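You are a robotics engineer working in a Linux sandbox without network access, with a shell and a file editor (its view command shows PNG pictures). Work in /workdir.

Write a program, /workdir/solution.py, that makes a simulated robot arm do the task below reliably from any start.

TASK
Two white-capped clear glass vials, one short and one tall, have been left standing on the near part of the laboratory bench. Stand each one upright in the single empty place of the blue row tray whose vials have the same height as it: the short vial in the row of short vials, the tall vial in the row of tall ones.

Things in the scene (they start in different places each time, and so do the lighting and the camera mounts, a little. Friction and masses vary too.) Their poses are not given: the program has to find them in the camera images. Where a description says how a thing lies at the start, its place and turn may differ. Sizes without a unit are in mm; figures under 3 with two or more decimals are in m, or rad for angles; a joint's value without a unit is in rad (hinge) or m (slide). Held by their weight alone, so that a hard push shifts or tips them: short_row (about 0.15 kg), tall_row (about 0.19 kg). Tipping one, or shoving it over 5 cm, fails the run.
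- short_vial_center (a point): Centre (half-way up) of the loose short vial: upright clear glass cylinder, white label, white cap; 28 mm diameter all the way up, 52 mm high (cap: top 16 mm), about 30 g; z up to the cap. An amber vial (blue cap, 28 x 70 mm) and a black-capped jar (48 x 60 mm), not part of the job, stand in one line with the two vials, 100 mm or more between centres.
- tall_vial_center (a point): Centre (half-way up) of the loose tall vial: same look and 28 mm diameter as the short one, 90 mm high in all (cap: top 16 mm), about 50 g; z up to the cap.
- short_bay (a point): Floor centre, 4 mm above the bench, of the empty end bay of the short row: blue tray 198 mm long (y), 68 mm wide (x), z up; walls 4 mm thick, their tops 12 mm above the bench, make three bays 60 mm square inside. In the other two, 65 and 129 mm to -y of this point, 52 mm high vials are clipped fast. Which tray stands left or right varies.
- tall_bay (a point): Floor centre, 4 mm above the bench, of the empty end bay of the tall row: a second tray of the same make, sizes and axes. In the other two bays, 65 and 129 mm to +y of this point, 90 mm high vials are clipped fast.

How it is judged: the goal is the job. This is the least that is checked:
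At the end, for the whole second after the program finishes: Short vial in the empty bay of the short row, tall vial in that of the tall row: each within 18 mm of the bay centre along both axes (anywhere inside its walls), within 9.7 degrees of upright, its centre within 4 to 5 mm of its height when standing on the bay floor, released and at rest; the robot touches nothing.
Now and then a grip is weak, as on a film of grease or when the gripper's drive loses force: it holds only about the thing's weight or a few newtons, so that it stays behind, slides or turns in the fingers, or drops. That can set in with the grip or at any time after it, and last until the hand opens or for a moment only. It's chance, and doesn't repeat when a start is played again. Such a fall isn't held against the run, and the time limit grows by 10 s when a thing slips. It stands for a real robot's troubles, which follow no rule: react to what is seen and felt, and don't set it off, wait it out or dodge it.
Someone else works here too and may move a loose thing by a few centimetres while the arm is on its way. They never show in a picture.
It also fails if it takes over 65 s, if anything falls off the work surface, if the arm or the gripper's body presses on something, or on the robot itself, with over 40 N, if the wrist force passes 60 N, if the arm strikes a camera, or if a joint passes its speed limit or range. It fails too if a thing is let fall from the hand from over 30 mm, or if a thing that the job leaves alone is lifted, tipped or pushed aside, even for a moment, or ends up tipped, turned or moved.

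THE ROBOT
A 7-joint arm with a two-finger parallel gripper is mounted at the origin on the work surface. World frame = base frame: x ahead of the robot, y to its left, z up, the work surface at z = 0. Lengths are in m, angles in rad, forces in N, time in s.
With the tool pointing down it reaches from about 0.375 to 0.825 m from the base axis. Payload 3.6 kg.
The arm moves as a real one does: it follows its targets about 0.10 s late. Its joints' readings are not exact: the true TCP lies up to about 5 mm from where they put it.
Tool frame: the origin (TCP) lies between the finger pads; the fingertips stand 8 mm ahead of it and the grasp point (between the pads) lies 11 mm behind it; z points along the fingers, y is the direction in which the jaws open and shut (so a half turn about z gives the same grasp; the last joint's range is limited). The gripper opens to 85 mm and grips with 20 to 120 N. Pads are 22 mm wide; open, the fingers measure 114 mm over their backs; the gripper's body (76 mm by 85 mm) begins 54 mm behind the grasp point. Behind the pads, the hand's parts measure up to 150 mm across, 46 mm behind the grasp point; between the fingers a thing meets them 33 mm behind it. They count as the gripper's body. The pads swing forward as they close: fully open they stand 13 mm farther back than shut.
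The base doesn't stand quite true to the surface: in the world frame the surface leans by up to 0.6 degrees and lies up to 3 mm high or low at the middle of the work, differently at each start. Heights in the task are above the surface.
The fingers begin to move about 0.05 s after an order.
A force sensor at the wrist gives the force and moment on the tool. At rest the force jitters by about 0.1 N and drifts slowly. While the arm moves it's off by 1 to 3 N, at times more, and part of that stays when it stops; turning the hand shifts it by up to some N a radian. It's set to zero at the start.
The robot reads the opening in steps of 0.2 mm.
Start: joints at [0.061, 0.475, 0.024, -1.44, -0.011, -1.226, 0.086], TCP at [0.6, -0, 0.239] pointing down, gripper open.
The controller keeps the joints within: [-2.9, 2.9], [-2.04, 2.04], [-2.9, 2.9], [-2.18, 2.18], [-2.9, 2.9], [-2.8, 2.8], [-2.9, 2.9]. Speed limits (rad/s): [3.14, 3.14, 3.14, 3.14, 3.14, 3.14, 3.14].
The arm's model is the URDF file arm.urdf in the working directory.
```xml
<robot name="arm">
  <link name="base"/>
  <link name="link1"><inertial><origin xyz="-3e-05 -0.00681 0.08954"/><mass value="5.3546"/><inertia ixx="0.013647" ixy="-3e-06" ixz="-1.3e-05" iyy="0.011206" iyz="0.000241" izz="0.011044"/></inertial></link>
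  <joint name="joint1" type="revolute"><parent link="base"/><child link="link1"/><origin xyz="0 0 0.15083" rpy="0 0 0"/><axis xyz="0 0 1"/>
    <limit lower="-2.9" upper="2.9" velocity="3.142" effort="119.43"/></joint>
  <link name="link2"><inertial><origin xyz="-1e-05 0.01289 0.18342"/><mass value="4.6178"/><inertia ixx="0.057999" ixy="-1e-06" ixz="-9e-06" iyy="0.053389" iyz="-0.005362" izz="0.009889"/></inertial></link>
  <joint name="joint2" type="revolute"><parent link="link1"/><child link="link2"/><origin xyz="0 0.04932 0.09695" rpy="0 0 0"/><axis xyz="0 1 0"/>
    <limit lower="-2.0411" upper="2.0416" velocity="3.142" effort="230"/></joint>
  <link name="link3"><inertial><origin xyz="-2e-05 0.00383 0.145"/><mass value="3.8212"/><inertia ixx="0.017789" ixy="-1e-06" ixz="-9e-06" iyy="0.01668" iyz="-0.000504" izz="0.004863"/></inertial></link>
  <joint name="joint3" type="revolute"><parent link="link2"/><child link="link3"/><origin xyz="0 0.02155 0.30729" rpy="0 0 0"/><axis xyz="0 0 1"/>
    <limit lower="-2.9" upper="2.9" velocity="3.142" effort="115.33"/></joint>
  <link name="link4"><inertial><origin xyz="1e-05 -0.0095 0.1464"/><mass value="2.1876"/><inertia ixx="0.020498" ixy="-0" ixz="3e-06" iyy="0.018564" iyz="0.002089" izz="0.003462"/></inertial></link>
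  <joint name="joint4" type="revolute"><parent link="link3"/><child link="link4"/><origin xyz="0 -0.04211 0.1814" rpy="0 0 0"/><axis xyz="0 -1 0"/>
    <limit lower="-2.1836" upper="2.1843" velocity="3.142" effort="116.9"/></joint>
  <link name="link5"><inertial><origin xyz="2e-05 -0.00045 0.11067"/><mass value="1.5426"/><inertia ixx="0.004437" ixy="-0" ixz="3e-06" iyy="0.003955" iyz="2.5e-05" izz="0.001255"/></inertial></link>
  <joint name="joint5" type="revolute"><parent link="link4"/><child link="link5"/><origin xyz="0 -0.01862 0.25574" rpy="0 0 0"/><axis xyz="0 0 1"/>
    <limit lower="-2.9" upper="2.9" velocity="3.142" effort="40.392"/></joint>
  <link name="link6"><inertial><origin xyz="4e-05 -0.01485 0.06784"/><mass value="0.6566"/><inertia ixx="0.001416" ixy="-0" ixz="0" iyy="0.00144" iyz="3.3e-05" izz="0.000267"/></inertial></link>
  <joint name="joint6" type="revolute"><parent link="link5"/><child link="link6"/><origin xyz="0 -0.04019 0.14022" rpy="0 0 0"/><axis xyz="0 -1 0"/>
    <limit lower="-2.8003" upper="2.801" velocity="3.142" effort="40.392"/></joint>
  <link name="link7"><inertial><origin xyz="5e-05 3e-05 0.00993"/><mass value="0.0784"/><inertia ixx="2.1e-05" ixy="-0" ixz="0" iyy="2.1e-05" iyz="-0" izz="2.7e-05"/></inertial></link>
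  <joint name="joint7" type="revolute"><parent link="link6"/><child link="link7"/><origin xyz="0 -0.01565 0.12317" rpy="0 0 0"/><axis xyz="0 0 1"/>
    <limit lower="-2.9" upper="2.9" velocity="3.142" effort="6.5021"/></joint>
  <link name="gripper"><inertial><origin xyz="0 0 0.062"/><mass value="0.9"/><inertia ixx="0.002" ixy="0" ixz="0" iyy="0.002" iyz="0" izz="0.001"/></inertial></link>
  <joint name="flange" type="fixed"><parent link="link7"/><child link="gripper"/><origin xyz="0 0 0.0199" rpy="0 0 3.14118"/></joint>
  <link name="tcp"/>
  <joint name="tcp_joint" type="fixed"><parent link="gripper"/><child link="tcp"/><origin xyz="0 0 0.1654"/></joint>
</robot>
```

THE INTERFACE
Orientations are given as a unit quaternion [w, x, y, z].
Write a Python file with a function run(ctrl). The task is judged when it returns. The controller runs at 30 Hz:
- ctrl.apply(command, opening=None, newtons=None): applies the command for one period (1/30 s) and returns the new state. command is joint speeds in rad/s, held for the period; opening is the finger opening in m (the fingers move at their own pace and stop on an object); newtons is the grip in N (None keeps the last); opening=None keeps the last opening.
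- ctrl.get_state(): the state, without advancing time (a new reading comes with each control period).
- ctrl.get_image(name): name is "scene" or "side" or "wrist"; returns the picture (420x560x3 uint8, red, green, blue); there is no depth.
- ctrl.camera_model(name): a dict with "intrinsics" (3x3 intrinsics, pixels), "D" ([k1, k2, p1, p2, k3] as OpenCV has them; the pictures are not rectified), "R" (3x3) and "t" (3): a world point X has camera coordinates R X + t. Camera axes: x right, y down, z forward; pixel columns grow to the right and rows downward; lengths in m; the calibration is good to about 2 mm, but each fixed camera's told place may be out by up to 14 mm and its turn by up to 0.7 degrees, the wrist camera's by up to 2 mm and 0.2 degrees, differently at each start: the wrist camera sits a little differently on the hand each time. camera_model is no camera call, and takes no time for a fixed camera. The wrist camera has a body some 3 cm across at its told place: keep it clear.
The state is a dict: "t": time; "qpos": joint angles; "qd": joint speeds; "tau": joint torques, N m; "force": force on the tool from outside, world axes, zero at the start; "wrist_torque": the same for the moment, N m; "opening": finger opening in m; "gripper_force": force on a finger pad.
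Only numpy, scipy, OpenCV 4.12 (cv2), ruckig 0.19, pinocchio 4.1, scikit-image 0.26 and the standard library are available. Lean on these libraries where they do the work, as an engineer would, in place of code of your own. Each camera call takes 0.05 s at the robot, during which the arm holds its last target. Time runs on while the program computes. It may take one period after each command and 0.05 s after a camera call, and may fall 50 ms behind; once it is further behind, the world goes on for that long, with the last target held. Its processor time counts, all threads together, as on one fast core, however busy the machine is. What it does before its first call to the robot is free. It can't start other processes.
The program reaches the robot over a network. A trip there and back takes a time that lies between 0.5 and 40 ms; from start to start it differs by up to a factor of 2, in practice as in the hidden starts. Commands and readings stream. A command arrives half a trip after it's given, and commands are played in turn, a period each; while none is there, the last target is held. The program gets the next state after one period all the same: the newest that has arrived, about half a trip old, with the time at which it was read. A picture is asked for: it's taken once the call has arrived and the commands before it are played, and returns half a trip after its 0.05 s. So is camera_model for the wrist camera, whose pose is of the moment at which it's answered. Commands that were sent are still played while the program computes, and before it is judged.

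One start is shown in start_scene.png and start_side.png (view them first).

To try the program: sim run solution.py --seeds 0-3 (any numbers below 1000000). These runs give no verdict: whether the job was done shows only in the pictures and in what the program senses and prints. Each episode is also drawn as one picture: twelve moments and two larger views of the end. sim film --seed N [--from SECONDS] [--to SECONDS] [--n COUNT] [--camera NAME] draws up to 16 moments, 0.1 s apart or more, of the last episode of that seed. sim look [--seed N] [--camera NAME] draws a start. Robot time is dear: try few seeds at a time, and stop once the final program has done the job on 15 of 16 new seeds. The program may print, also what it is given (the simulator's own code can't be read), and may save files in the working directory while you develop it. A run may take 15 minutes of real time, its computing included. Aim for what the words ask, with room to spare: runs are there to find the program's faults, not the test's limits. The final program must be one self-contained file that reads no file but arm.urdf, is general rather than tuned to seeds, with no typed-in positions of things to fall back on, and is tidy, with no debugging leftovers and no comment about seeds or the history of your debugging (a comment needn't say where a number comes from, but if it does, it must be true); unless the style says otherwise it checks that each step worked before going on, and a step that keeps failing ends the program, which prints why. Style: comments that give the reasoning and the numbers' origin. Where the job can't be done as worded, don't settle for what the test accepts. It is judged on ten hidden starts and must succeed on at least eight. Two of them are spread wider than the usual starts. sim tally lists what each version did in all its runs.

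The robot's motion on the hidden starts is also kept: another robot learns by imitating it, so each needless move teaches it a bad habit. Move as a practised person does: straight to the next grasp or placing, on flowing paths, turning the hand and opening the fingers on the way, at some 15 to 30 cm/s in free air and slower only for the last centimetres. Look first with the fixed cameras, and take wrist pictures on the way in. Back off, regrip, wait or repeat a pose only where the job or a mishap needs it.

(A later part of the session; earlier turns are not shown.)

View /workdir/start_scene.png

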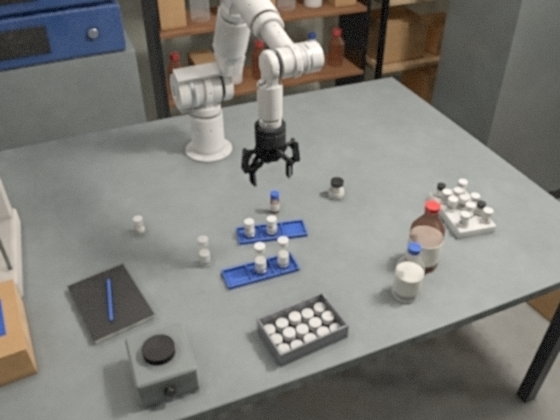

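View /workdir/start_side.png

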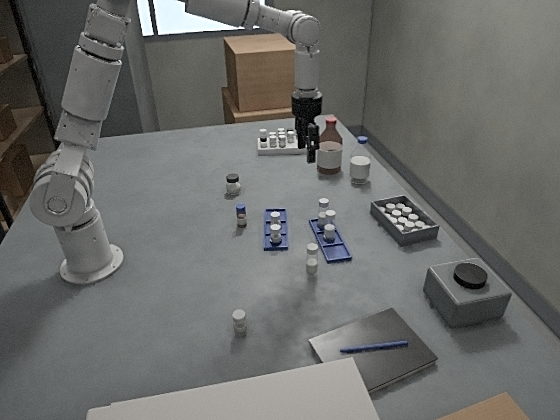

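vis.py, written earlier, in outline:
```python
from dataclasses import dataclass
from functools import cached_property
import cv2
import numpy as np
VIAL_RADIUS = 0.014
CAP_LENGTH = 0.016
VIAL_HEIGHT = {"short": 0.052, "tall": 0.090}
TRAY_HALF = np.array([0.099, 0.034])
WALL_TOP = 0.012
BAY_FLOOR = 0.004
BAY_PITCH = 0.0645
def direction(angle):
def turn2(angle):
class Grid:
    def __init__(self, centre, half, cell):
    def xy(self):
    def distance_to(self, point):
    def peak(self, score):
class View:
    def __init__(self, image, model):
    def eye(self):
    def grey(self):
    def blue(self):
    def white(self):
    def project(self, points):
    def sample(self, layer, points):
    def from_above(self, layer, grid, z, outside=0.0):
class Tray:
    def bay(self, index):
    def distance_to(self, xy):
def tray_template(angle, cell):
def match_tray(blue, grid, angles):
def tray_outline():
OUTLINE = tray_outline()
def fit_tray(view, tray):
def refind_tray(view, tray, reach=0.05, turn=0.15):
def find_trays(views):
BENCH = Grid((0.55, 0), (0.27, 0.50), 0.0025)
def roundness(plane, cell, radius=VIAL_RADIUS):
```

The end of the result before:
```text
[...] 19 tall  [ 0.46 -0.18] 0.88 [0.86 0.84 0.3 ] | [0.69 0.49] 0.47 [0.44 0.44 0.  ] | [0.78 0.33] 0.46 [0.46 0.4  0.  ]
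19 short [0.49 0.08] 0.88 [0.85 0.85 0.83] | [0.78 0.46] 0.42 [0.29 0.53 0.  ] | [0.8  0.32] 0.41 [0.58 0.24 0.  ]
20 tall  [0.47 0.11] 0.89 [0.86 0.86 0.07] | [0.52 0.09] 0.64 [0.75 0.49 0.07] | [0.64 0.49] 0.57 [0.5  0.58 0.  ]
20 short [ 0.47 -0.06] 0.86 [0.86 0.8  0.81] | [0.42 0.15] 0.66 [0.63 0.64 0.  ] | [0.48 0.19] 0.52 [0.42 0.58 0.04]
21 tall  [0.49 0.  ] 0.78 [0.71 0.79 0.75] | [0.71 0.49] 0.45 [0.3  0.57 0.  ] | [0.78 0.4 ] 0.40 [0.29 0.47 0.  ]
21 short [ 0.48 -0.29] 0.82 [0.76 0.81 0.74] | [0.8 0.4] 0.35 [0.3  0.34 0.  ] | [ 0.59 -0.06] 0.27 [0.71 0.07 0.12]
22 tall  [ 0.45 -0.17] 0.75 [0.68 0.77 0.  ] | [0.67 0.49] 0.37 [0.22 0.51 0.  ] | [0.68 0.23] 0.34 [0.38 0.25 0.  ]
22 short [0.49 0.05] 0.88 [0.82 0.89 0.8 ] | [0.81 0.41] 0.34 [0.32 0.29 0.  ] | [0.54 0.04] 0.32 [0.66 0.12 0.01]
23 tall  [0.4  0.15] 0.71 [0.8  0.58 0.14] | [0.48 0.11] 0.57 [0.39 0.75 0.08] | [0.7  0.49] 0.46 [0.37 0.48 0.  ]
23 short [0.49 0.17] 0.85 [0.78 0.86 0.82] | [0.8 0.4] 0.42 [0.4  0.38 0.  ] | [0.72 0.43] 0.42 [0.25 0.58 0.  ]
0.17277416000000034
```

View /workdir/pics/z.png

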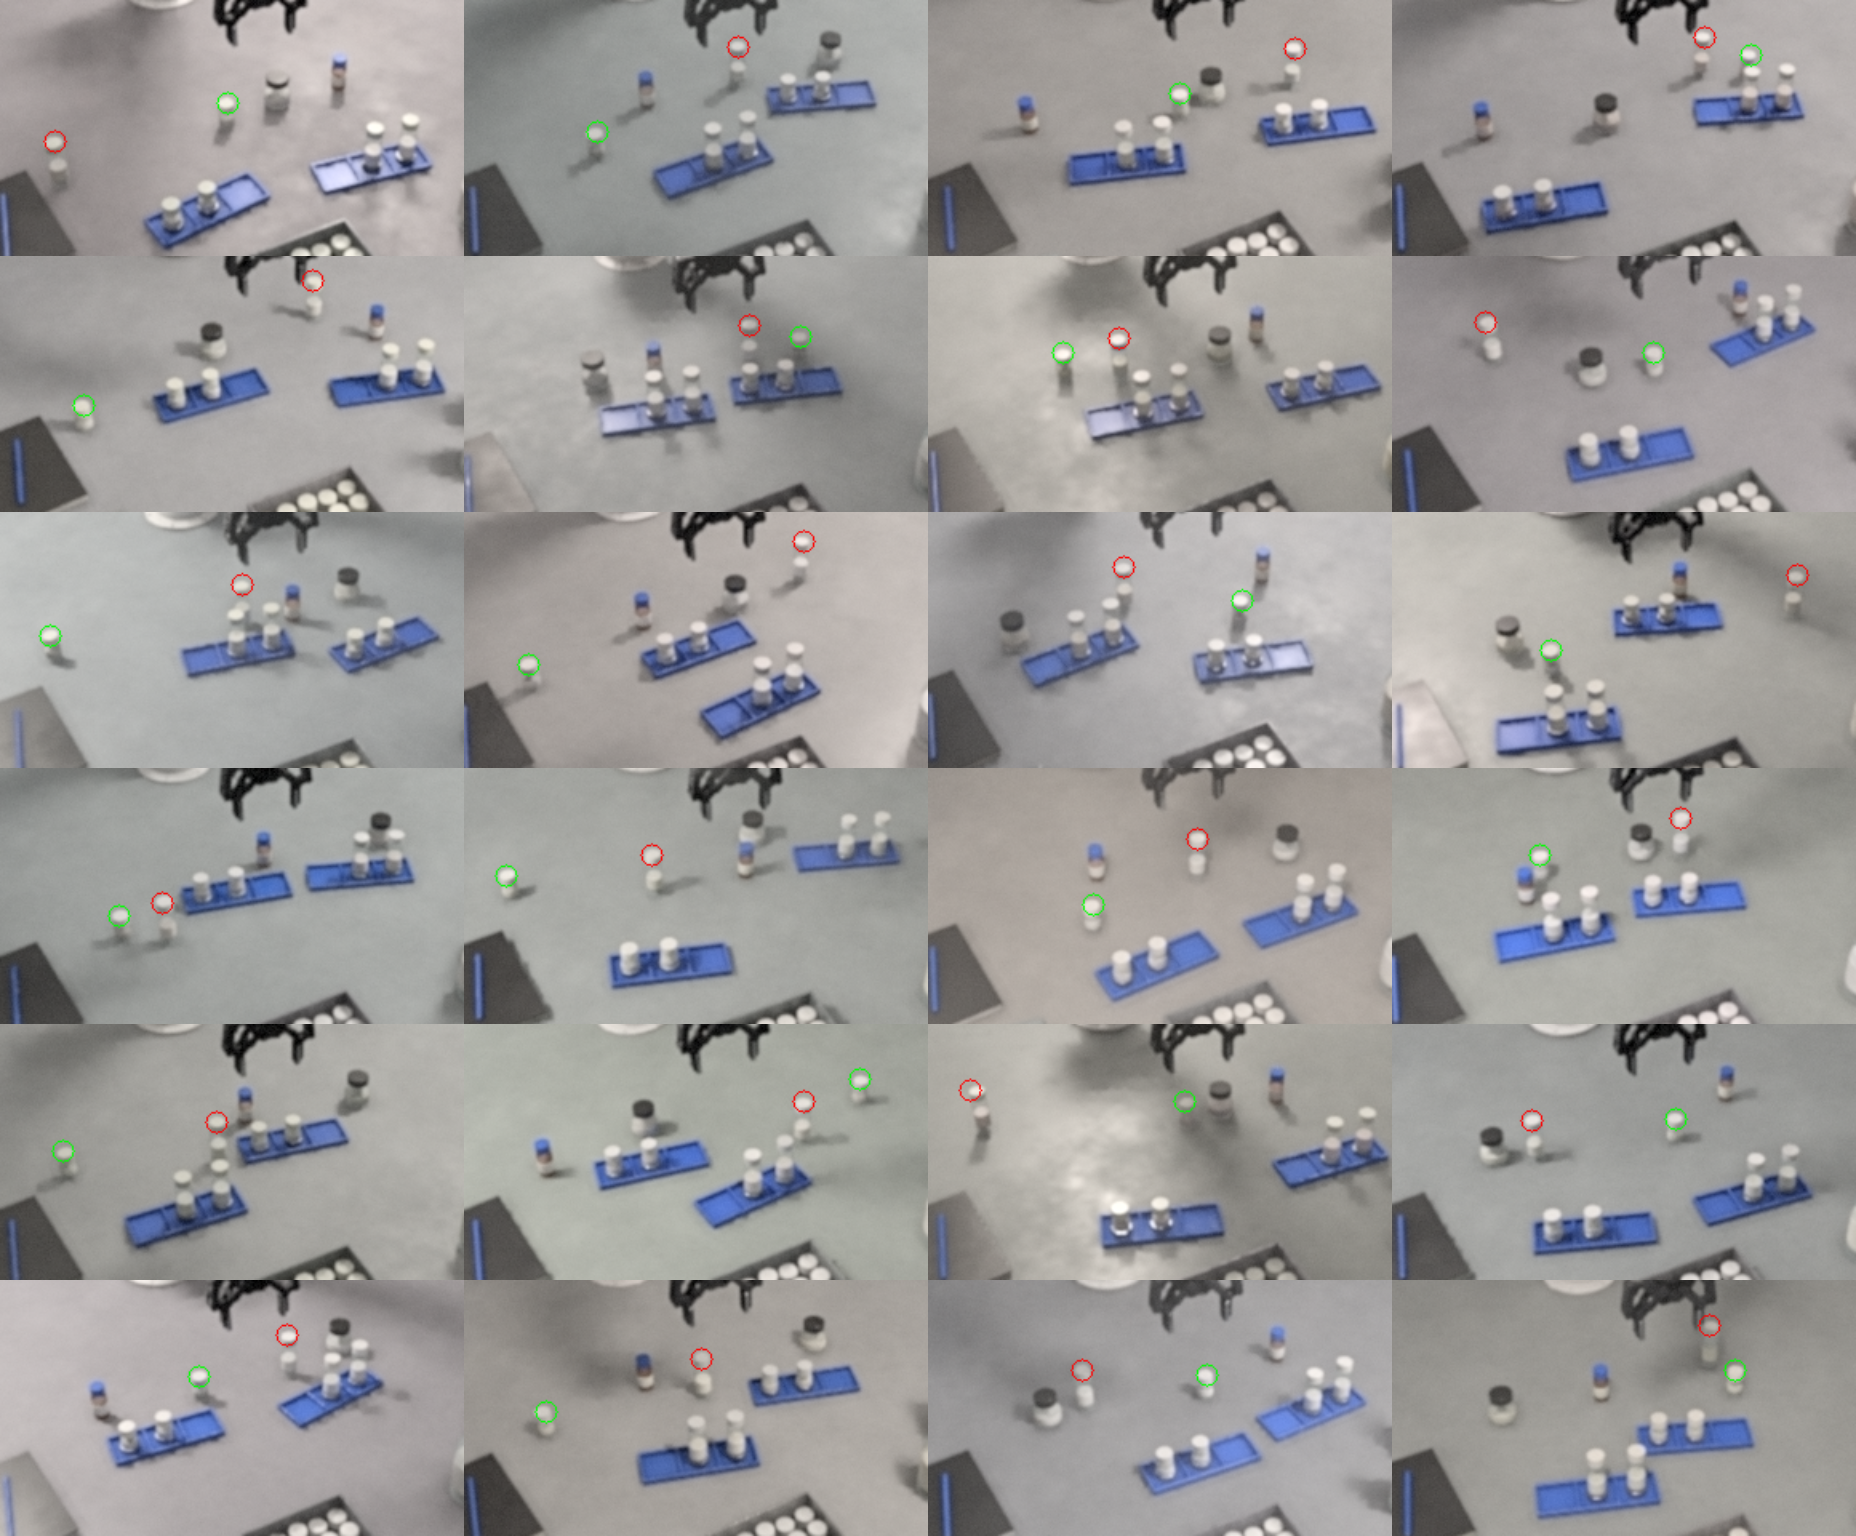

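```bash
cd /workdir; cat > exp1.py <<'E'
import numpy as np, pickle, time, sys, warnings
warnings.simplefilter('ignore')
sys.path.insert(0,'/workdir')
import pinocchio as pin
from vis import *
m=pin.buildModelFromUrdf('arm.urdf');D=m.createData();F=m.getFrameId('tcp')
def fk(q):
    pin.framesForwardKinematics(m,D,q);return D.oMf[F].copy()
def run(ctrl):
    L=[];P=[]
    V={n:View(ctrl.get_image(n),ctrl.camera_model(n)) for n in ('scene','side','wrist')}
    s=ctrl.get_state();q=s['qpos'].copy();q0=q.copy()
    X=fk(q).inverse()*pin.SE3(V['wrist'].R,V['wrist'].t).inverse()
    T=[refind_tray(V['wrist'],tr)[0] for tr in find_trays(V.values())]
    for n in('scene','side'):
        sh=np.mean([refind_tray(V[n],w)[0].centre-w.centre for w in T],0)
        V[n].t=V[n].t+V[n].R@np.r_[sh,0]
    free=np.ones(BENCH.xy.shape[:2],bool)
    for tr in T: free&=tr.distance_to(BENCH.xy)>0.012
    E=[cap_evidence(v,BENCH,.089) for v in V.values()]
    p,_=BENCH.peak(np.sqrt((E[0]+.03)*(E[1]+.03))*free)
    Rd=np.diag([1.,-1,-1]);cur=fk(q).translation.copy()
    def step(x,**k):
        nonlocal q
        qn=q.copy()
        for _ in range(2):
            Tc=fk(qn);J=pin.computeFrameJacobian(m,D,qn,F,pin.LOCAL_WORLD_ALIGNED)
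            qn+=np.linalg.pinv(J)@np.r_[x-Tc.translation,pin.log3(Rd@Tc.rotation.T)]
        s=ctrl.apply((qn-q)*30,**k);q=qn;L.append((s,q.copy(),x.copy()));return s
    def pic(cm=False):
        a=ctrl.get_state();im=ctrl.get_image('wrist');b=ctrl.get_state()
        P.append((im,a,b,len(L),ctrl.camera_model('wrist') if cm else None));return im,b
    def go(x,n,pics=(),**k):
        nonlocal cur
        for i in range(1,n+1):
            u=i/n;u=u**3*(10-15*u+6*u*u);step(cur+(x-cur)*u,**k)
            if i in pics:pic()
        cur=x.copy()
    go(np.r_[p,.14],50,(15,22,29,36,43),opening=.06)
    go(cur,12);im,b=pic(True)
    v=View(im,P[-1][4]);g=Grid(p,.05,.001)
    p,val=g.peak(roundness(v.from_above(v.grey,g,.09),.001));print(p,val)
    go(np.r_[p,.063],30,(10,16,22));go(cur,8);pic()
    go(cur,20,opening=0,newtons=30);pic()
    go(cur+[0,0,.1],25,(12,));go(cur,8);pic()
    go(cur+[0,0,-.09],25)
    f0=L[-1][0]['force'][2]
    for i in range(40):
        cur=cur-[0,0,.025/30];s=step(cur)
        if s['force'][2]-f0>4:break
    go(cur,10);pic()
    go(cur,15,opening=.05);pic();go(cur+[0,0,.08],20);go(cur,5);pic()
    pickle.dump((L,P,X.homogeneous,V['wrist'].K,V['wrist'].D,p,T),open('data/exp1.pkl','wb'))
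E
sim run exp1.py --seeds 2
cat > a1.py <<'E'
from exp1 import *
np.set_printoptions(precision=1,suppress=True,linewidth=200)
L,P,X,K,Dd,p,T=pickle.load(open('data/exp1.pkl','rb'))
for i,(s,q,x) in enumerate(L):
    if i%3==0 or 10<i<32 or 98<i<116 or 180<i<222: print(i,'%.3f'%s['t'],x*1e3,(fk(s['qpos']).translation-x)*1e3,s['force'],'%.1f %.1f'%(s['opening']*1e3,s['gripper_force']))
for im,a,b,n,c in P: print(n,a['t'],b['t'])
ims=[x[0][...,::-1] for x in P]; ims+=[ims[0]*0]*(-len(ims)%4)
cv2.imwrite('pics/z.png',np.vstack([np.hstack(ims[r:r+4]) for r in range(0,len(ims),4)]))
E
python a1.py
```

View /workdir/pics/z.png

```text
seed 2: ran (10.51 s, 0.13 s of it while the program computed)
  peaks (forces smoothed over 0.04 s; joint_speed as a share of its limit): {'wrist_N': 20.84, 'joint_speed': 0.17}
  printed:
    [0.5015 0.2205] 0.8024253249168396
seed 2 drawn, picture: /workdir/pics/film_25_2.png
1 run
0 0.325 [598.7   3.7 237.8] [ 0.  -0.1  0. ] [ 0.1  0.  -0.1] 85.3 0.0
3 0.425 [598.3   4.7 237.4] [ 1.1 -1.5  1.2] [-0.1 -0.1 -0.1] 75.5 0.0
6 0.525 [596.5   8.5 235.7] [ 3.  -5.7  3. ] [ 0.2 -0.2  0.1] 61.6 0.0
9 0.625 [592.9  16.4 232.1] [  4.7 -12.7   4.6] [0.5 0.3 0.3] 60.0 0.0
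11 0.692 [589.3  24.1 228.7] [  6.1 -19.    5.9] [ 0.7 -1.1 -0.2] 60.0 0.0
12 0.725 [587.2  28.7 226.6] [  6.7 -21.1   6.6] [ 0.1 -1.6  0.5] 60.0 0.0
13 0.758 [584.8  33.8 224.3] [  7.4 -22.1   7.3] [ 0.3 -1.3  0.2] 60.0 0.0
14 0.792 [582.2  39.4 221.9] [  8.2 -22.4   7.8] [ 0.1 -1.4  0.7] 60.0 0.0
15 0.875 [579.4  45.4 219.2] [  5.5 -11.9   5.7] [ 1.  -1.3  0.3] 60.0 0.0
16 0.908 [576.5  51.8 216.3] [  6.4 -12.3   7.3] [-0.   2.8  0.3] 60.0 0.0
17 0.942 [573.3  58.6 213.3] [  8.6 -15.8   8.6] [ 0.  -1.   0.9] 60.0 0.0
18 0.975 [570.   65.7 210.1] [ 10.6 -19.7   9.5] [3.1 0.4 0.8] 60.0 0.0
19 1.008 [566.6  73.2 206.8] [ 11.5 -23.9  10.2] [ 0.1 -0.   0.6] 60.0 0.0
20 1.042 [563.   80.8 203.3] [ 12.  -28.1  10.8] [ 0.6 -4.4  0.4] 60.0 0.0
21 1.075 [559.4  88.7 199.8] [ 11.5 -29.6  11.3] [ 0.  -1.8  0.6] 60.0 0.0
22 1.158 [555.7  96.8 196.2] [  7.1 -16.    7.4] [-2.1  0.5 -0.2] 60.0 0.0
23 1.192 [551.9 104.9 192.6] [  8.9 -16.6   9.2] [-1.4  3.3  1.1] 60.0 0.0
24 1.225 [548.1 113.1 188.9] [ 11.8 -20.3  10.6] [ 1.6 -0.4  0.6] 60.0 0.0
25 1.258 [544.3 121.3 185.2] [ 13.1 -24.3  11.4] [-0.1 -0.8  0.1] 60.0 0.0
26 1.292 [540.6 129.4 181.6] [ 13.9 -28.4  11.7] [ 1.2 -0.9  0.1] 60.0 0.0
27 1.325 [536.8 137.5 178. ] [ 13.9 -31.5  12. ] [ 0.7 -4.  -0.1] 60.0 0.0
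28 1.358 [533.2 145.4 174.5] [ 13.1 -31.7  12. ] [-0.6 -1.2 -1.5] 60.0 0.0
29 1.442 [529.6 153.  171. ] [  7.6 -15.2   8. ] [-0.2  0.3 -1.6] 60.0 0.0
30 1.475 [526.2 160.5 167.7] [  8.8 -15.5   9.7] [-0.7  3.1  0.2] 60.0 0.0
31 1.508 [522.9 167.6 164.5] [ 11.3 -18.6  10.7] [ 4.2  1.3 -2.3] 60.0 0.0
33 1.575 [516.8 180.8 158.6] [ 13.1 -24.5  12.3] [0.2 0.2 0.1] 60.0 0.0
36 1.725 [509.1 197.5 151.2] [  6.8 -11.    8.8] [ 0.2 -0.6 -1.3] 60.0 0.0
39 1.825 [503.4 209.8 145.7] [  8.8 -12.4   9.1] [ 0.8 -0.  -0.3] 60.0 0.0
42 1.925 [499.7 217.7 142.2] [  7.7 -12.7   6.5] [-0.6 -0.2 -0.1] 60.0 0.0
45 2.075 [498.  221.5 140.4] [ 3.4 -3.5  3.4] [-1.   2.1 -0.6] 60.0 0.0
48 2.175 [497.5 222.5 140. ] [ 2.9 -1.9  2.1] [-0.   0.2 -0.1] 60.0 0.0
51 2.275 [497.5 222.5 140. ] [ 2.6 -1.6  1.5] [-0.1 -0.1  0.1] 60.0 0.0
54 2.375 [497.5 222.5 140. ] [ 2.6 -1.7  1.4] [-0.2  0.   0.1] 60.0 0.0
57 2.475 [497.5 222.5 140. ] [ 2.6 -1.7  1.3] [-0.2 -0.1  0.2] 60.0 0.0
60 2.575 [497.5 222.5 140. ] [ 2.6 -1.7  1.3] [-0.1  0.1  0.2] 60.0 0.0
63 2.725 [497.5 222.5 139.8] [ 2.7 -2.   1.5] [0.1 0.1 0.2] 60.0 0.0
66 2.825 [497.6 222.4 137.3] [ 2.7 -2.2  3.5] [-0.2 -0.1  0.2] 60.0 0.0
69 2.925 [498.  222.3 130.6] [ 2.6 -2.   7.2] [-0.1  0.4  0.2] 60.0 0.0
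72 3.083 [498.5 222.  119.9] [ 2.1 -1.9  6.8] [ 0.1 -0.2 -0.7] 60.0 0.0
75 3.183 [499.3 221.6 106.3] [ 1.7 -1.6 13.1] [ 0.2 -0.2  0.9] 60.0 0.0
78 3.333 [500.  221.3  92. ] [ 1.8 -2.2  8.8] [ 0.2 -0.3 -1.1] 60.0 0.0
81 3.433 [500.7 220.9  79.2] [ 2.3 -2.1 12.5] [-0.   0.3  0.4] 60.0 0.0
84 3.583 [501.2 220.7  69.7] [ 2.2 -2.6  6. ] [ 0.1 -0.1 -0.6] 60.0 0.0
87 3.683 [501.4 220.5  64.5] [ 2.7 -2.5  5.9] [-0.  -0.6  0.2] 60.0 0.0
90 3.783 [501.5 220.5  63. ] [ 2.7 -2.5  2.8] [-0.3  0.3  0. ] 60.0 0.0
93 3.883 [501.5 220.5  63. ] [ 2.9 -2.5  1.4] [-0.1  0.1  0.2] 60.0 0.0
96 3.983 [501.5 220.5  63. ] [ 3.1 -2.5  1.3] [0.  0.1 0.3] 60.0 0.0
99 4.083 [501.5 220.5  63. ] [ 3.1 -2.5  1.3] [ 0.  -0.1  0.2] 60.0 0.0
100 4.167 [501.5 220.5  63. ] [ 3.1 -2.5  1.3] [-0.1 -0.1  0.1] 60.0 0.0
101 4.200 [501.5 220.5  63. ] [ 3.1 -2.5  1.3] [-0.   0.   0.3] 58.6 0.0
102 4.233 [501.5 220.5  63. ] [ 3.1 -2.5  1.3] [-0.2 -0.   0.3] 54.1 0.0
103 4.267 [501.5 220.5  63. ] [ 3.1 -2.5  1.3] [0.1 0.  0.2] 49.3 0.0
104 4.300 [501.5 220.5  63. ] [ 3.1 -2.5  1.3] [ 0.1 -0.1  0.2] 44.3 0.0
105 4.333 [501.5 220.5  63. ] [ 3.1 -2.5  1.3] [ 0.1 -0.   0.3] 39.2 0.0
106 4.367 [501.5 220.5  63. ] [ 3.1 -2.4  1.3] [ 0.4 -0.4  0.1] 34.2 0.0
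107 4.400 [501.5 220.5  63. ] [ 3.2 -2.4  1.3] [-0.   0.2  0.2] 29.2 0.0
108 4.433 [501.5 220.5  63. ] [ 3.5 -2.4  1.4] [0.1 0.1 0.8] 27.1 29.5
109 4.467 [501.5 220.5  63. ] [ 3.6 -2.3  1.4] [0.2 0.5 5.6] 27.1 29.9
110 4.500 [501.5 220.5  63. ] [ 3.6 -2.3  1.4] [-0.   0.5  4.3] 27.1 29.8
111 4.533 [501.5 220.5  63. ] [ 3.6 -2.4  1.4] [-0.1  0.5  3.5] 27.1 29.8
112 4.567 [501.5 220.5  63. ] [ 3.6 -2.4  1.4] [0.1 0.4 4.6] 27.1 29.8
113 4.600 [501.5 220.5  63. ] [ 3.6 -2.4  1.4] [0.1 0.3 4.2] 27.1 29.8
114 4.633 [501.5 220.5  63. ] [ 3.6 -2.4  1.4] [0.1 0.4 3.9] 27.1 29.8
115 4.667 [501.5 220.5  63. ] [ 3.6 -2.4  1.4] [0.1 0.3 4.2] 27.1 29.8
117 4.733 [501.5 220.5  63. ] [ 3.6 -2.4  1.4] [0.1 0.4 4.2] 27.1 29.8
120 4.883 [501.5 220.5  63.1] [ 3.6 -2.4  1.3] [0.1 0.3 4.1] 27.1 29.8
123 4.983 [501.5 220.5  66.2] [ 3.6 -2.4 -1.8] [0.1 0.3 4. ] 27.1 29.8
126 5.083 [501.5 220.5  76.8] [  1.8  -3.6 -11.7] [ 0.1  0.  -2.8] 27.1 29.5
129 5.183 [501.5 220.5  94.7] [ -0.2  -5.6 -19.4] [-0.1 -0.4 -2.2] 27.1 29.6
132 5.333 [501.5 220.5 116.7] [  2.6  -5.  -14.3] [ 0.2 -0.1  0.6] 27.1 29.6
135 5.433 [501.5 220.5 137.9] [  1.9  -4.7 -20.7] [-0.4  0.3 -1.1] 27.1 29.6
138 5.533 [501.5 220.5 153.7] [  2.1  -4.7 -16.9] [-0.7  0.1 -0. ] 27.1 29.6
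141 5.633 [501.5 220.5 161.6] [ 2.4 -4.5 -9.4] [-0.1  0.   0.2] 27.1 29.6
144 5.733 [501.5 220.5 163. ] [ 2.5 -3.9 -2.6] [ 0.3 -0.4  0.2] 27.1 29.6
147 5.833 [501.5 220.5 163. ] [ 2.4 -3.5 -0.3] [-0.  -0.  -0.2] 27.1 29.6
150 5.933 [501.5 220.5 163. ] [ 2.4 -3.2  0.2] [-0.2 -0.2 -0.5] 27.1 29.6
153 6.083 [501.5 220.5 162.9] [ 2.6 -2.9  0.8] [-0.2 -0.  -0.6] 27.1 29.6
156 6.183 [501.5 220.5 160.1] [ 2.6 -2.8  3.7] [-0.1  0.1 -0.6] 27.1 29.6
159 6.283 [501.5 220.5 150.6] [ 4.2 -2.  12.9] [ 0.2 -0.3  0.8] 27.1 29.6
162 6.383 [501.5 220.5 134.4] [ 5.7 -0.9 19.8] [-0.1  0.1 -0.2] 27.1 29.6
165 6.483 [501.5 220.5 114.6] [ 4.3 -1.4 22.6] [0.3 0.5 0.2] 27.1 29.6
168 6.583 [501.5 220.5  95.6] [ 3.9 -1.6 22.1] [ 0.5 -0.3 -1. ] 27.1 29.6
171 6.683 [501.5 220.5  81.4] [ 3.7 -1.6 17.7] [-0.   0.1 -1.9] 27.1 29.6
174 6.783 [501.5 220.5  74.3] [ 3.7 -1.8 10.9] [ 0.5  0.  -1.5] 27.1 29.6
177 6.883 [501.5 220.5  73. ] [ 3.5 -2.3  4.7] [ 0.4 -0.1 -0.7] 27.1 29.6
180 6.983 [501.5 220.5  70.5] [ 3.6 -2.3  4.5] [ 0.2 -0.1 -0.2] 27.1 29.6
181 7.017 [501.5 220.5  69.7] [ 3.6 -2.3  4.5] [ 0.2 -0.2 -0.3] 27.1 29.6
182 7.050 [501.5 220.5  68.8] [ 3.5 -2.3  4.4] [-0.1  0.  -0.4] 27.1 29.6
183 7.083 [501.5 220.5  68. ] [ 3.5 -2.3  4.3] [-0.2 -0.  -0.5] 27.1 29.6
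184 7.117 [501.5 220.5  67.2] [ 3.4 -2.3  4.2] [ 0.2  0.  -0.4] 27.1 29.6
185 7.150 [501.5 220.5  66.3] [ 3.3 -2.3  4.1] [ 0.3  0.1 -0.2] 27.1 29.6
186 7.183 [501.5 220.5  65.5] [ 3.3 -2.3  4. ] [-0.1 -0.  -0.3] 27.1 29.6
187 7.217 [501.5 220.5  64.7] [ 3.2 -2.3  3.9] [-0.1  0.1 -0.4] 27.1 29.6
188 7.250 [501.5 220.5  63.8] [ 3.2 -2.3  3.9] [-0.4 -0.1 -0.4] 27.1 29.6
189 7.283 [501.5 220.5  63. ] [ 3.1 -2.3  3.8] [-0.3 -0.2 -0.1] 27.1 29.6
190 7.317 [501.5 220.5  62.2] [ 3.1 -2.4  3.7] [-0.6 -0.2 -0.6] 27.1 29.6
191 7.350 [501.5 220.5  61.3] [ 3.1 -2.4  3.7] [-0.3  0.3 -0.6] 27.1 29.6
192 7.383 [501.5 220.5  60.5] [ 3.2 -2.4  3.8] [-3.1 -0.2 16.6] 27.1 31.4
193 7.417 [501.5 220.5  60.5] [ 3.7 -2.4  3.8] [-2.4 -0.1 17.5] 27.1 31.1
194 7.450 [501.5 220.5  60.5] [ 4.  -2.3  3.7] [-2.7 -0.2 20.7] 27.1 31.5
195 7.483 [501.5 220.5  60.5] [ 4.2 -2.3  3.7] [-2.9 -0.3 21.1] 27.1 31.5
196 7.517 [501.5 220.5  60.5] [ 4.3 -2.3  3.7] [-2.8 -0.4 20.8] 27.1 31.5
197 7.550 [501.5 220.5  60.5] [ 4.4 -2.3  3.7] [-2.8 -0.5 20.8] 27.1 31.5
198 7.583 [501.5 220.5  60.5] [ 4.5 -2.3  3.7] [-2.8 -0.5 20.8] 27.1 31.5
199 7.617 [501.5 220.5  60.5] [ 4.5 -2.3  3.7] [-2.8 -0.6 20.7] 27.1 31.5
200 7.650 [501.5 220.5  60.5] [ 4.5 -2.3  3.7] [-3.  -0.6 20.6] 27.1 31.5
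201 7.683 [501.5 220.5  60.5] [ 4.5 -2.3  3.7] [-2.9 -0.7 20.6] 27.1 31.5
202 7.717 [501.5 220.5  60.5] [ 4.5 -2.3  3.7] [-2.8 -0.5 20.5] 27.1 31.5
203 7.800 [501.5 220.5  60.5] [ 4.5 -2.3  3.7] [-2.9 -0.6 20.6] 27.1 31.5
204 7.833 [501.5 220.5  60.5] [ 4.6 -2.2  3.5] [ 0.  -0.3  2.3] 28.4 0.0
205 7.867 [501.5 220.5  60.5] [ 4.4 -2.2  2.4] [-0.2  0.1 -0.7] 32.9 0.0
206 7.900 [501.5 220.5  60.5] [ 4.1 -2.4  1.8] [-0.4 -0.4 -0.2] 37.7 0.0
207 7.933 [501.5 220.5  60.5] [ 3.7 -2.6  1.6] [-0.2 -0.3  0.1] 42.8 0.0
208 7.967 [501.5 220.5  60.5] [ 3.5 -2.7  1.4] [-0.1 -0.2  0.2] 47.8 0.0
209 8.000 [501.5 220.5  60.5] [ 3.5 -2.7  1.3] [ 0.2 -0.3  0.2] 49.8 0.0
210 8.033 [501.5 220.5  60.5] [ 3.4 -2.7  1.2] [ 0.1 -0.1  0.2] 49.9 0.0
211 8.067 [501.5 220.5  60.5] [ 3.4 -2.7  1.1] [0.  0.1 0.2] 49.9 0.0
212 8.100 [501.5 220.5  60.5] [ 3.4 -2.8  1.1] [ 0.2 -0.2  0.4] 49.9 0.0
213 8.133 [501.5 220.5  60.5] [ 3.4 -2.7  1.1] [ 0.1 -0.   0.2] 49.9 0.0
214 8.167 [501.5 220.5  60.5] [ 3.4 -2.7  1.1] [ 0.1 -0.1  0.2] 49.9 0.0
215 8.200 [501.5 220.5  60.5] [ 3.4 -2.8  1.1] [ 0.2 -0.1  0.3] 49.9 0.0
216 8.233 [501.5 220.5  60.5] [ 3.4 -2.8  1.1] [ 0.  -0.   0.3] 49.9 0.0
217 8.267 [501.5 220.5  60.5] [ 3.4 -2.8  1.1] [-0.   0.   0.2] 49.9 0.0
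218 8.358 [501.5 220.5  60.6] [ 3.4 -2.8  1. ] [-0.  -0.1  0.1] 49.9 0.0
219 8.392 [501.5 220.5  61.2] [ 3.4 -2.8  0.4] [ 0.1 -0.1  0.1] 49.9 0.0
220 8.425 [501.5 220.5  62.6] [ 3.4 -2.8 -1. ] [ 0.3 -0.1  0.2] 49.9 0.0
221 8.458 [501.5 220.5  65.1] [ 3.2 -2.8 -3.5] [ 0.6 -0.1  0. ] 49.9 0.0
222 8.492 [501.5 220.5  68.8] [ 2.8 -3.1 -7.2] [ 0.6 -0.6 -0.2] 49.9 0.0
225 8.592 [501.5 220.5  85.9] [ -0.4  -4.7 -18.4] [ 0.4 -0.3 -2.2] 49.9 0.0
228 8.692 [501.5 220.5 108. ] [  0.1  -4.3 -22.9] [ 0.5 -0.4 -0.8] 49.9 0.0
231 8.792 [501.5 220.5 127.5] [  0.8  -3.5 -20.9] [ 0.3 -0.4  1. ] 49.9 0.0
234 8.892 [501.5 220.5 138.4] [  1.1  -2.7 -13.1] [-0.  -0.   0.9] 49.9 0.0
237 8.992 [501.5 220.5 140.5] [ 1.4 -2.6 -4.4] [-0.5 -0.   1.2] 49.9 0.0
240 9.092 [501.5 220.5 140.5] [ 1.7 -2.6 -1. ] [-0.1 -0.1  0.2] 49.9 0.0
15 0.7917 0.8417
22 1.075 1.125
29 1.3583 1.4083
36 1.6417 1.6917
43 1.925 1.975
62 2.6083 2.6583
72 2.9917 3.05
78 3.25 3.3
84 3.5 3.55
100 4.0833 4.1333
120 4.8 4.85
132 5.25 5.3
153 6.0 6.05
203 7.7167 7.7667
218 8.2667 8.325
243 9.1583 9.2083
```

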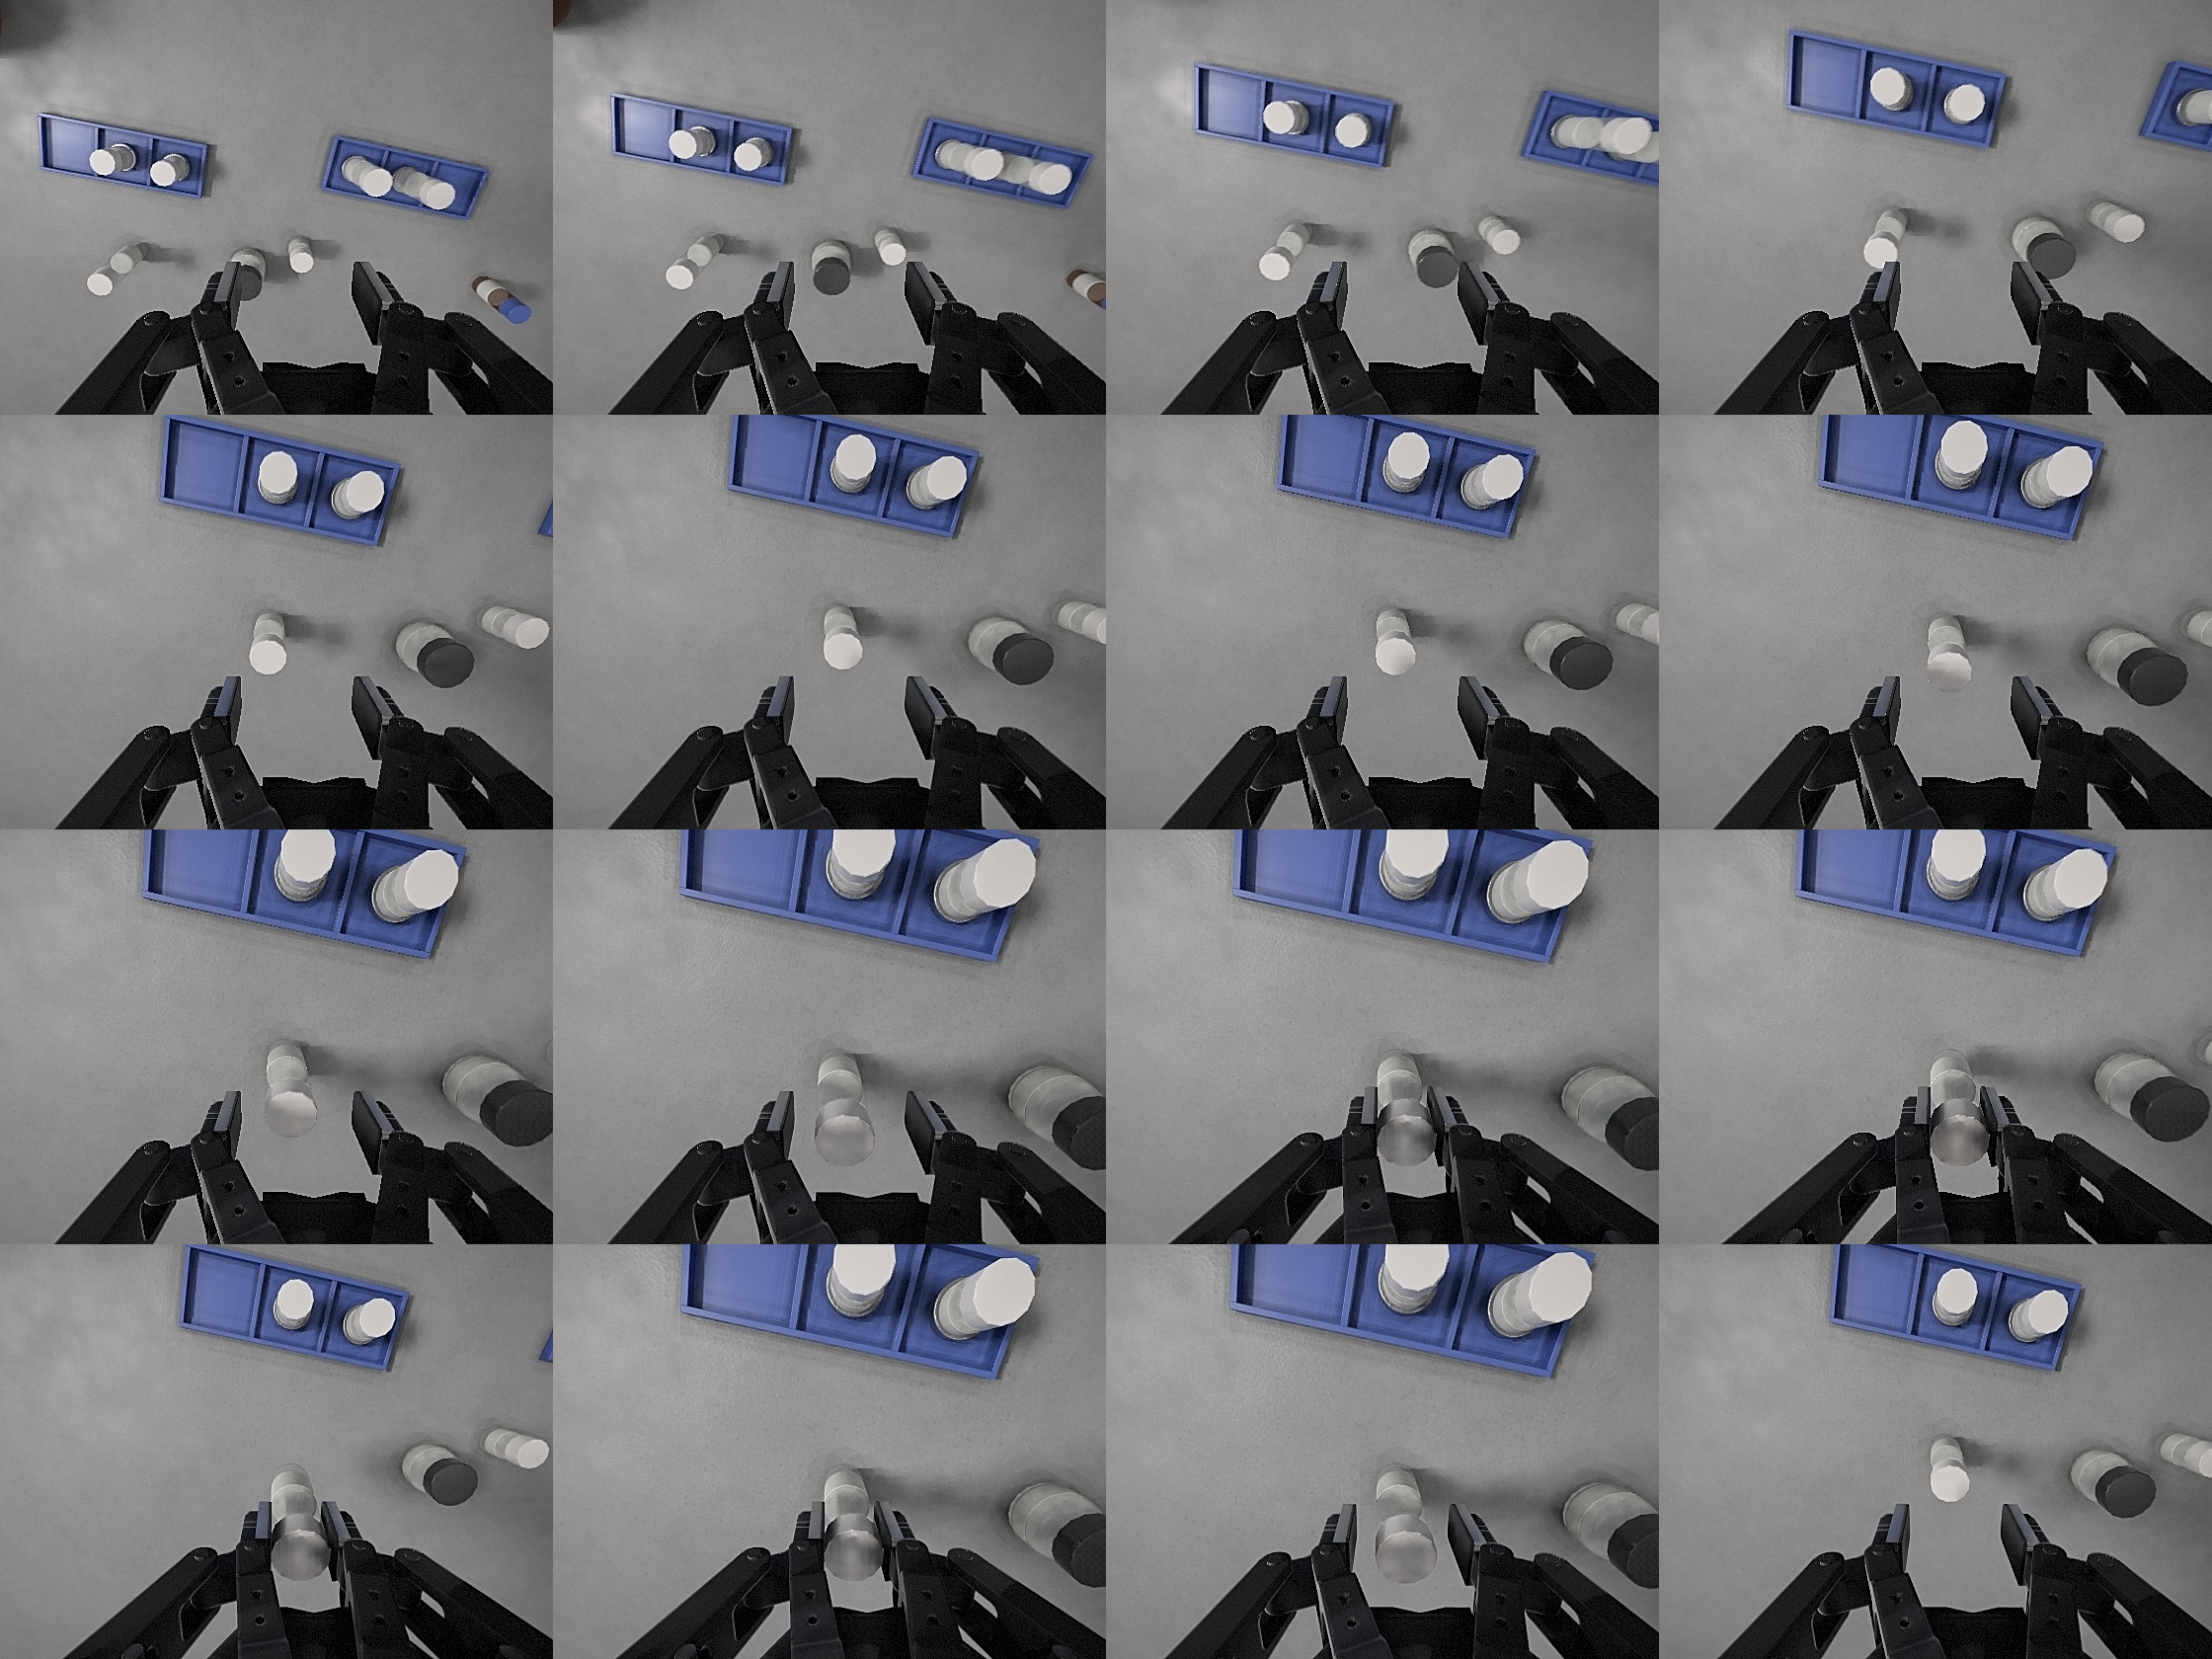

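```bash
cd /workdir; cat > a2.py <<'E'
from exp1 import *
np.set_printoptions(precision=1,suppress=True,linewidth=200)
L,P,X,K,Dd,p,T=pickle.load(open('data/exp1.pkl','rb'))
def view(im,q):
    C=(fk(q)*pin.SE3(X)).inverse();return View(im,dict(intrinsics=K,D=Dd,R=C.rotation,t=C.translation))
out=[]
for k,(im,a,b,n,c) in enumerate(P):
    r=[]
    if k<10:
      for f in (-1,-.5,0,.5,1):
        v=view(im,a['qpos']+f*(b['qpos']-a['qpos'] if f>=0 else .05*a['qd']))
        g=Grid((.6175,.178),.025,.0004)
        pp,val=g.peak(roundness(v.from_above(v.grey,g,.056),g.cell));r.append(pp*1e3)
      print(k,*r,val)
    v=view(im,a['qpos']);g=Grid(p,.04,.0002)
    z=.09 if k not in(11,12) else fk(a['qpos']).translation[2]+.026
    out.append(v.from_above(v.image,g,z)[...,::-1])
cv2.imwrite('pics/z.png',np.vstack([np.hstack(out[r:r+4]) for r in range(0,16,4)]))
print(T)
E
python a2.py
```

View /workdir/pics/z.png

```text
0 [631.1 201.6] [634.7 182. ] [633.1 186.4] [631.1 191.2] [611.9 154.4] 0.7009865641593933
1 [633.9 201.6] [633.9 186.8] [630.3 192. ] [627.5 198. ] [609.1 159.2] 0.5211973786354065
2 [633.9 199.2] [630.3 192.8] [627.5 199.2] [612.3 154.4] [609.1 163.2] 0.6003559827804565
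3 [633.1 201.6] [626.3 200.8] [612.7 154. ] [611.9 155.2] [609.5 162.4] 0.5958520174026489
4 [613.5 155.6] [612.7 154.4] [610.3 160. ] [609.1 162. ] [611.9 154. ] 0.6065174341201782
5 [609.1 162.8] [609.1 162.4] [609.1 162.4] [609.1 162.4] [609.1 162.4] 0.5581304430961609
6 [609.5 162. ] [609.1 162.4] [609.1 162.8] [609.1 163.2] [608.7 164. ] 0.47158533334732056
7 [609.1 162.4] [609.1 163.2] [608.7 164. ] [608.7 164.8] [608.7 165.6] 0.3879835903644562
8 [609.1 164. ] [608.7 164.8] [608.7 165.6] [608.7 166.4] [608.7 167.2] 0.3173552453517914
9 [608.7 167.2] [608.7 167.2] [608.7 167.2] [608.7 167.2] [608.7 167.2] 0.37445056438446045
[Tray(centre=array([ 0.6, -0.1]), angle=np.float64(1.34696619060174)), Tray(centre=array([0.6, 0.2]), angle=np.float64(1.362267846299031))]
```

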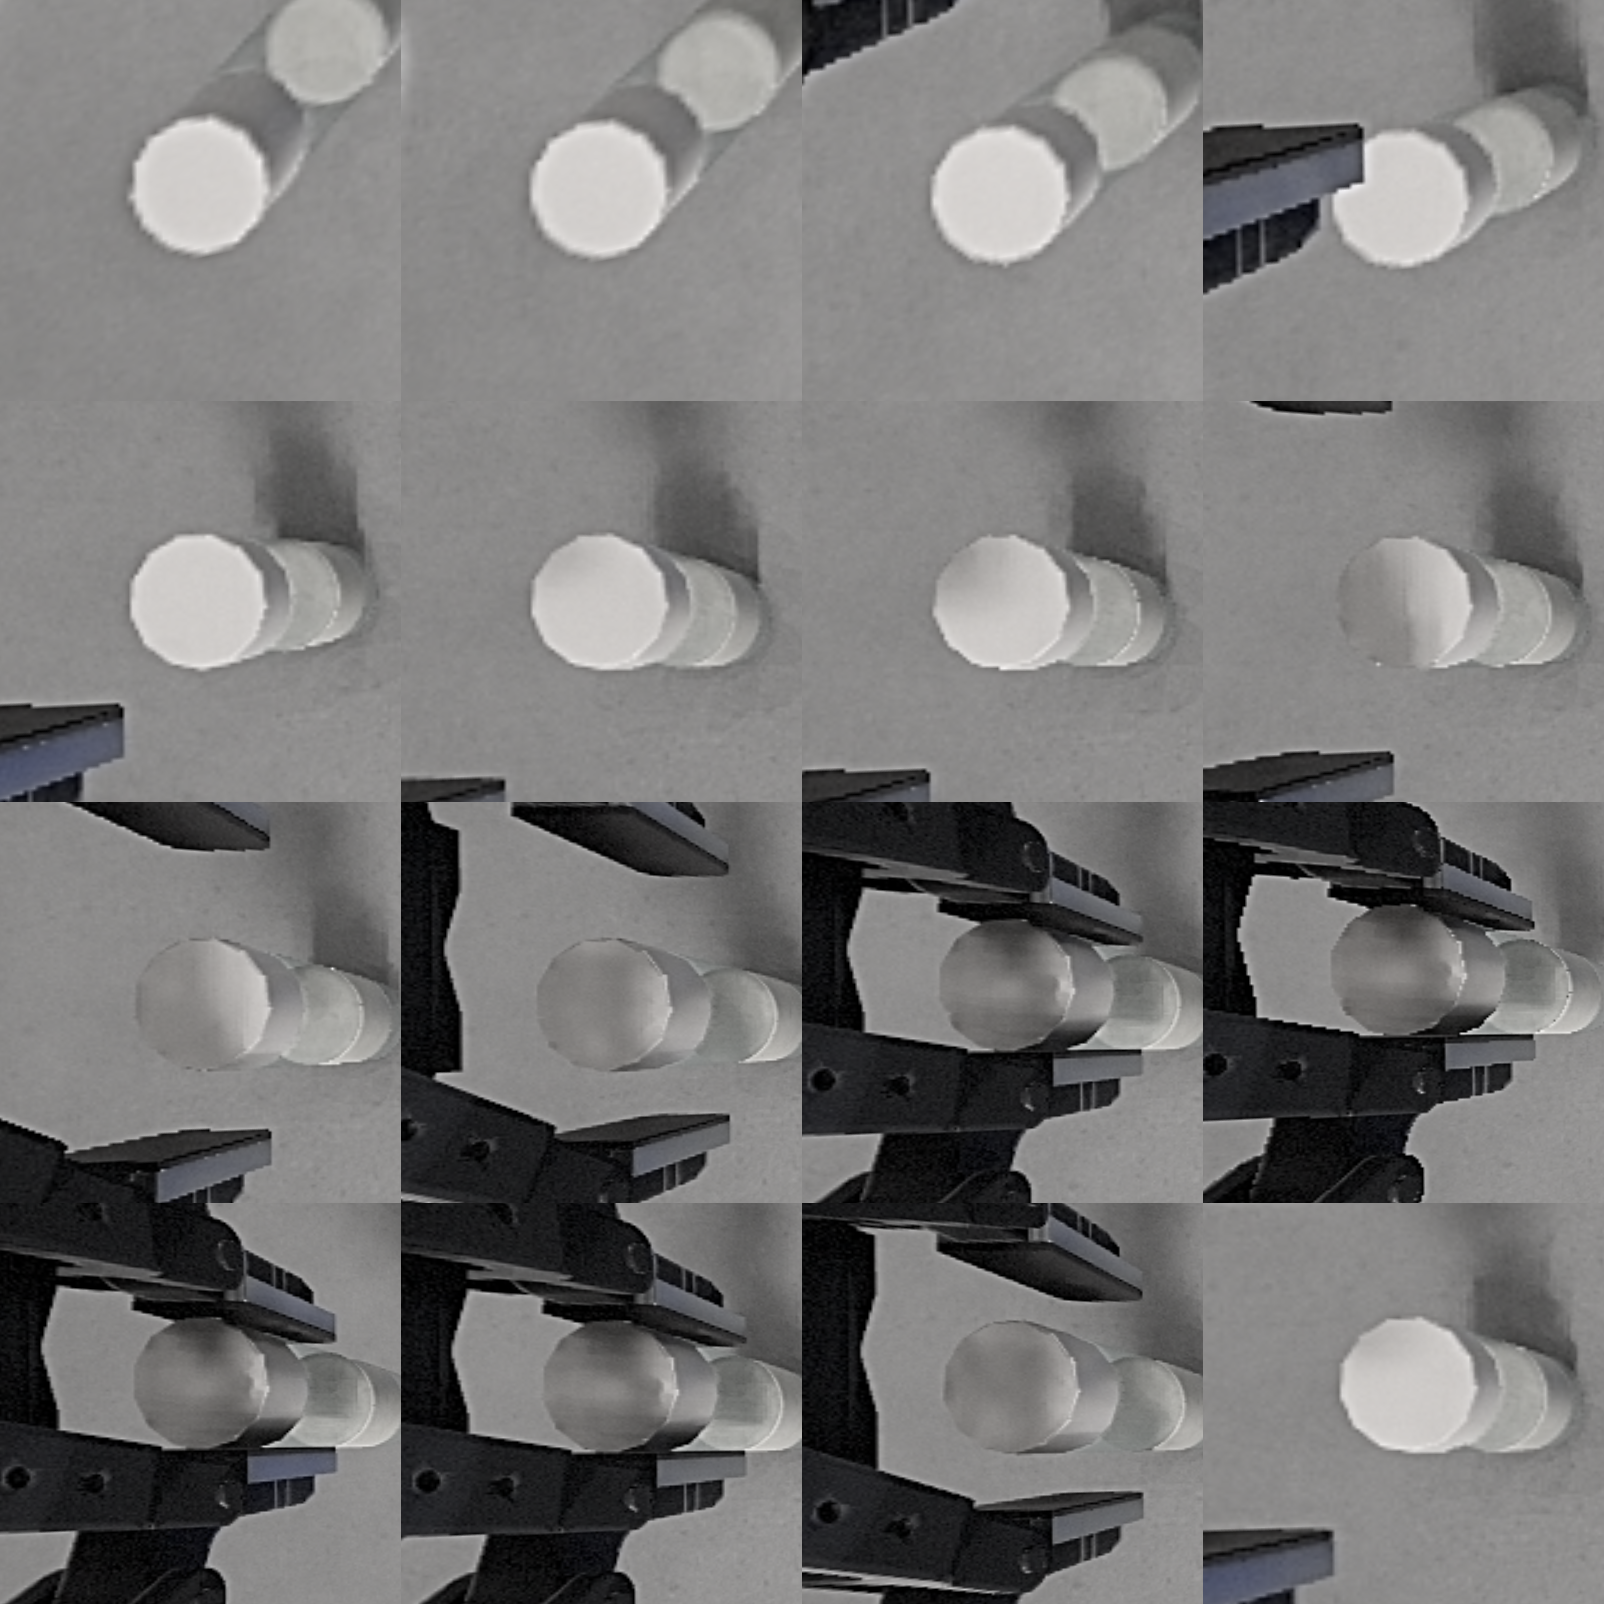

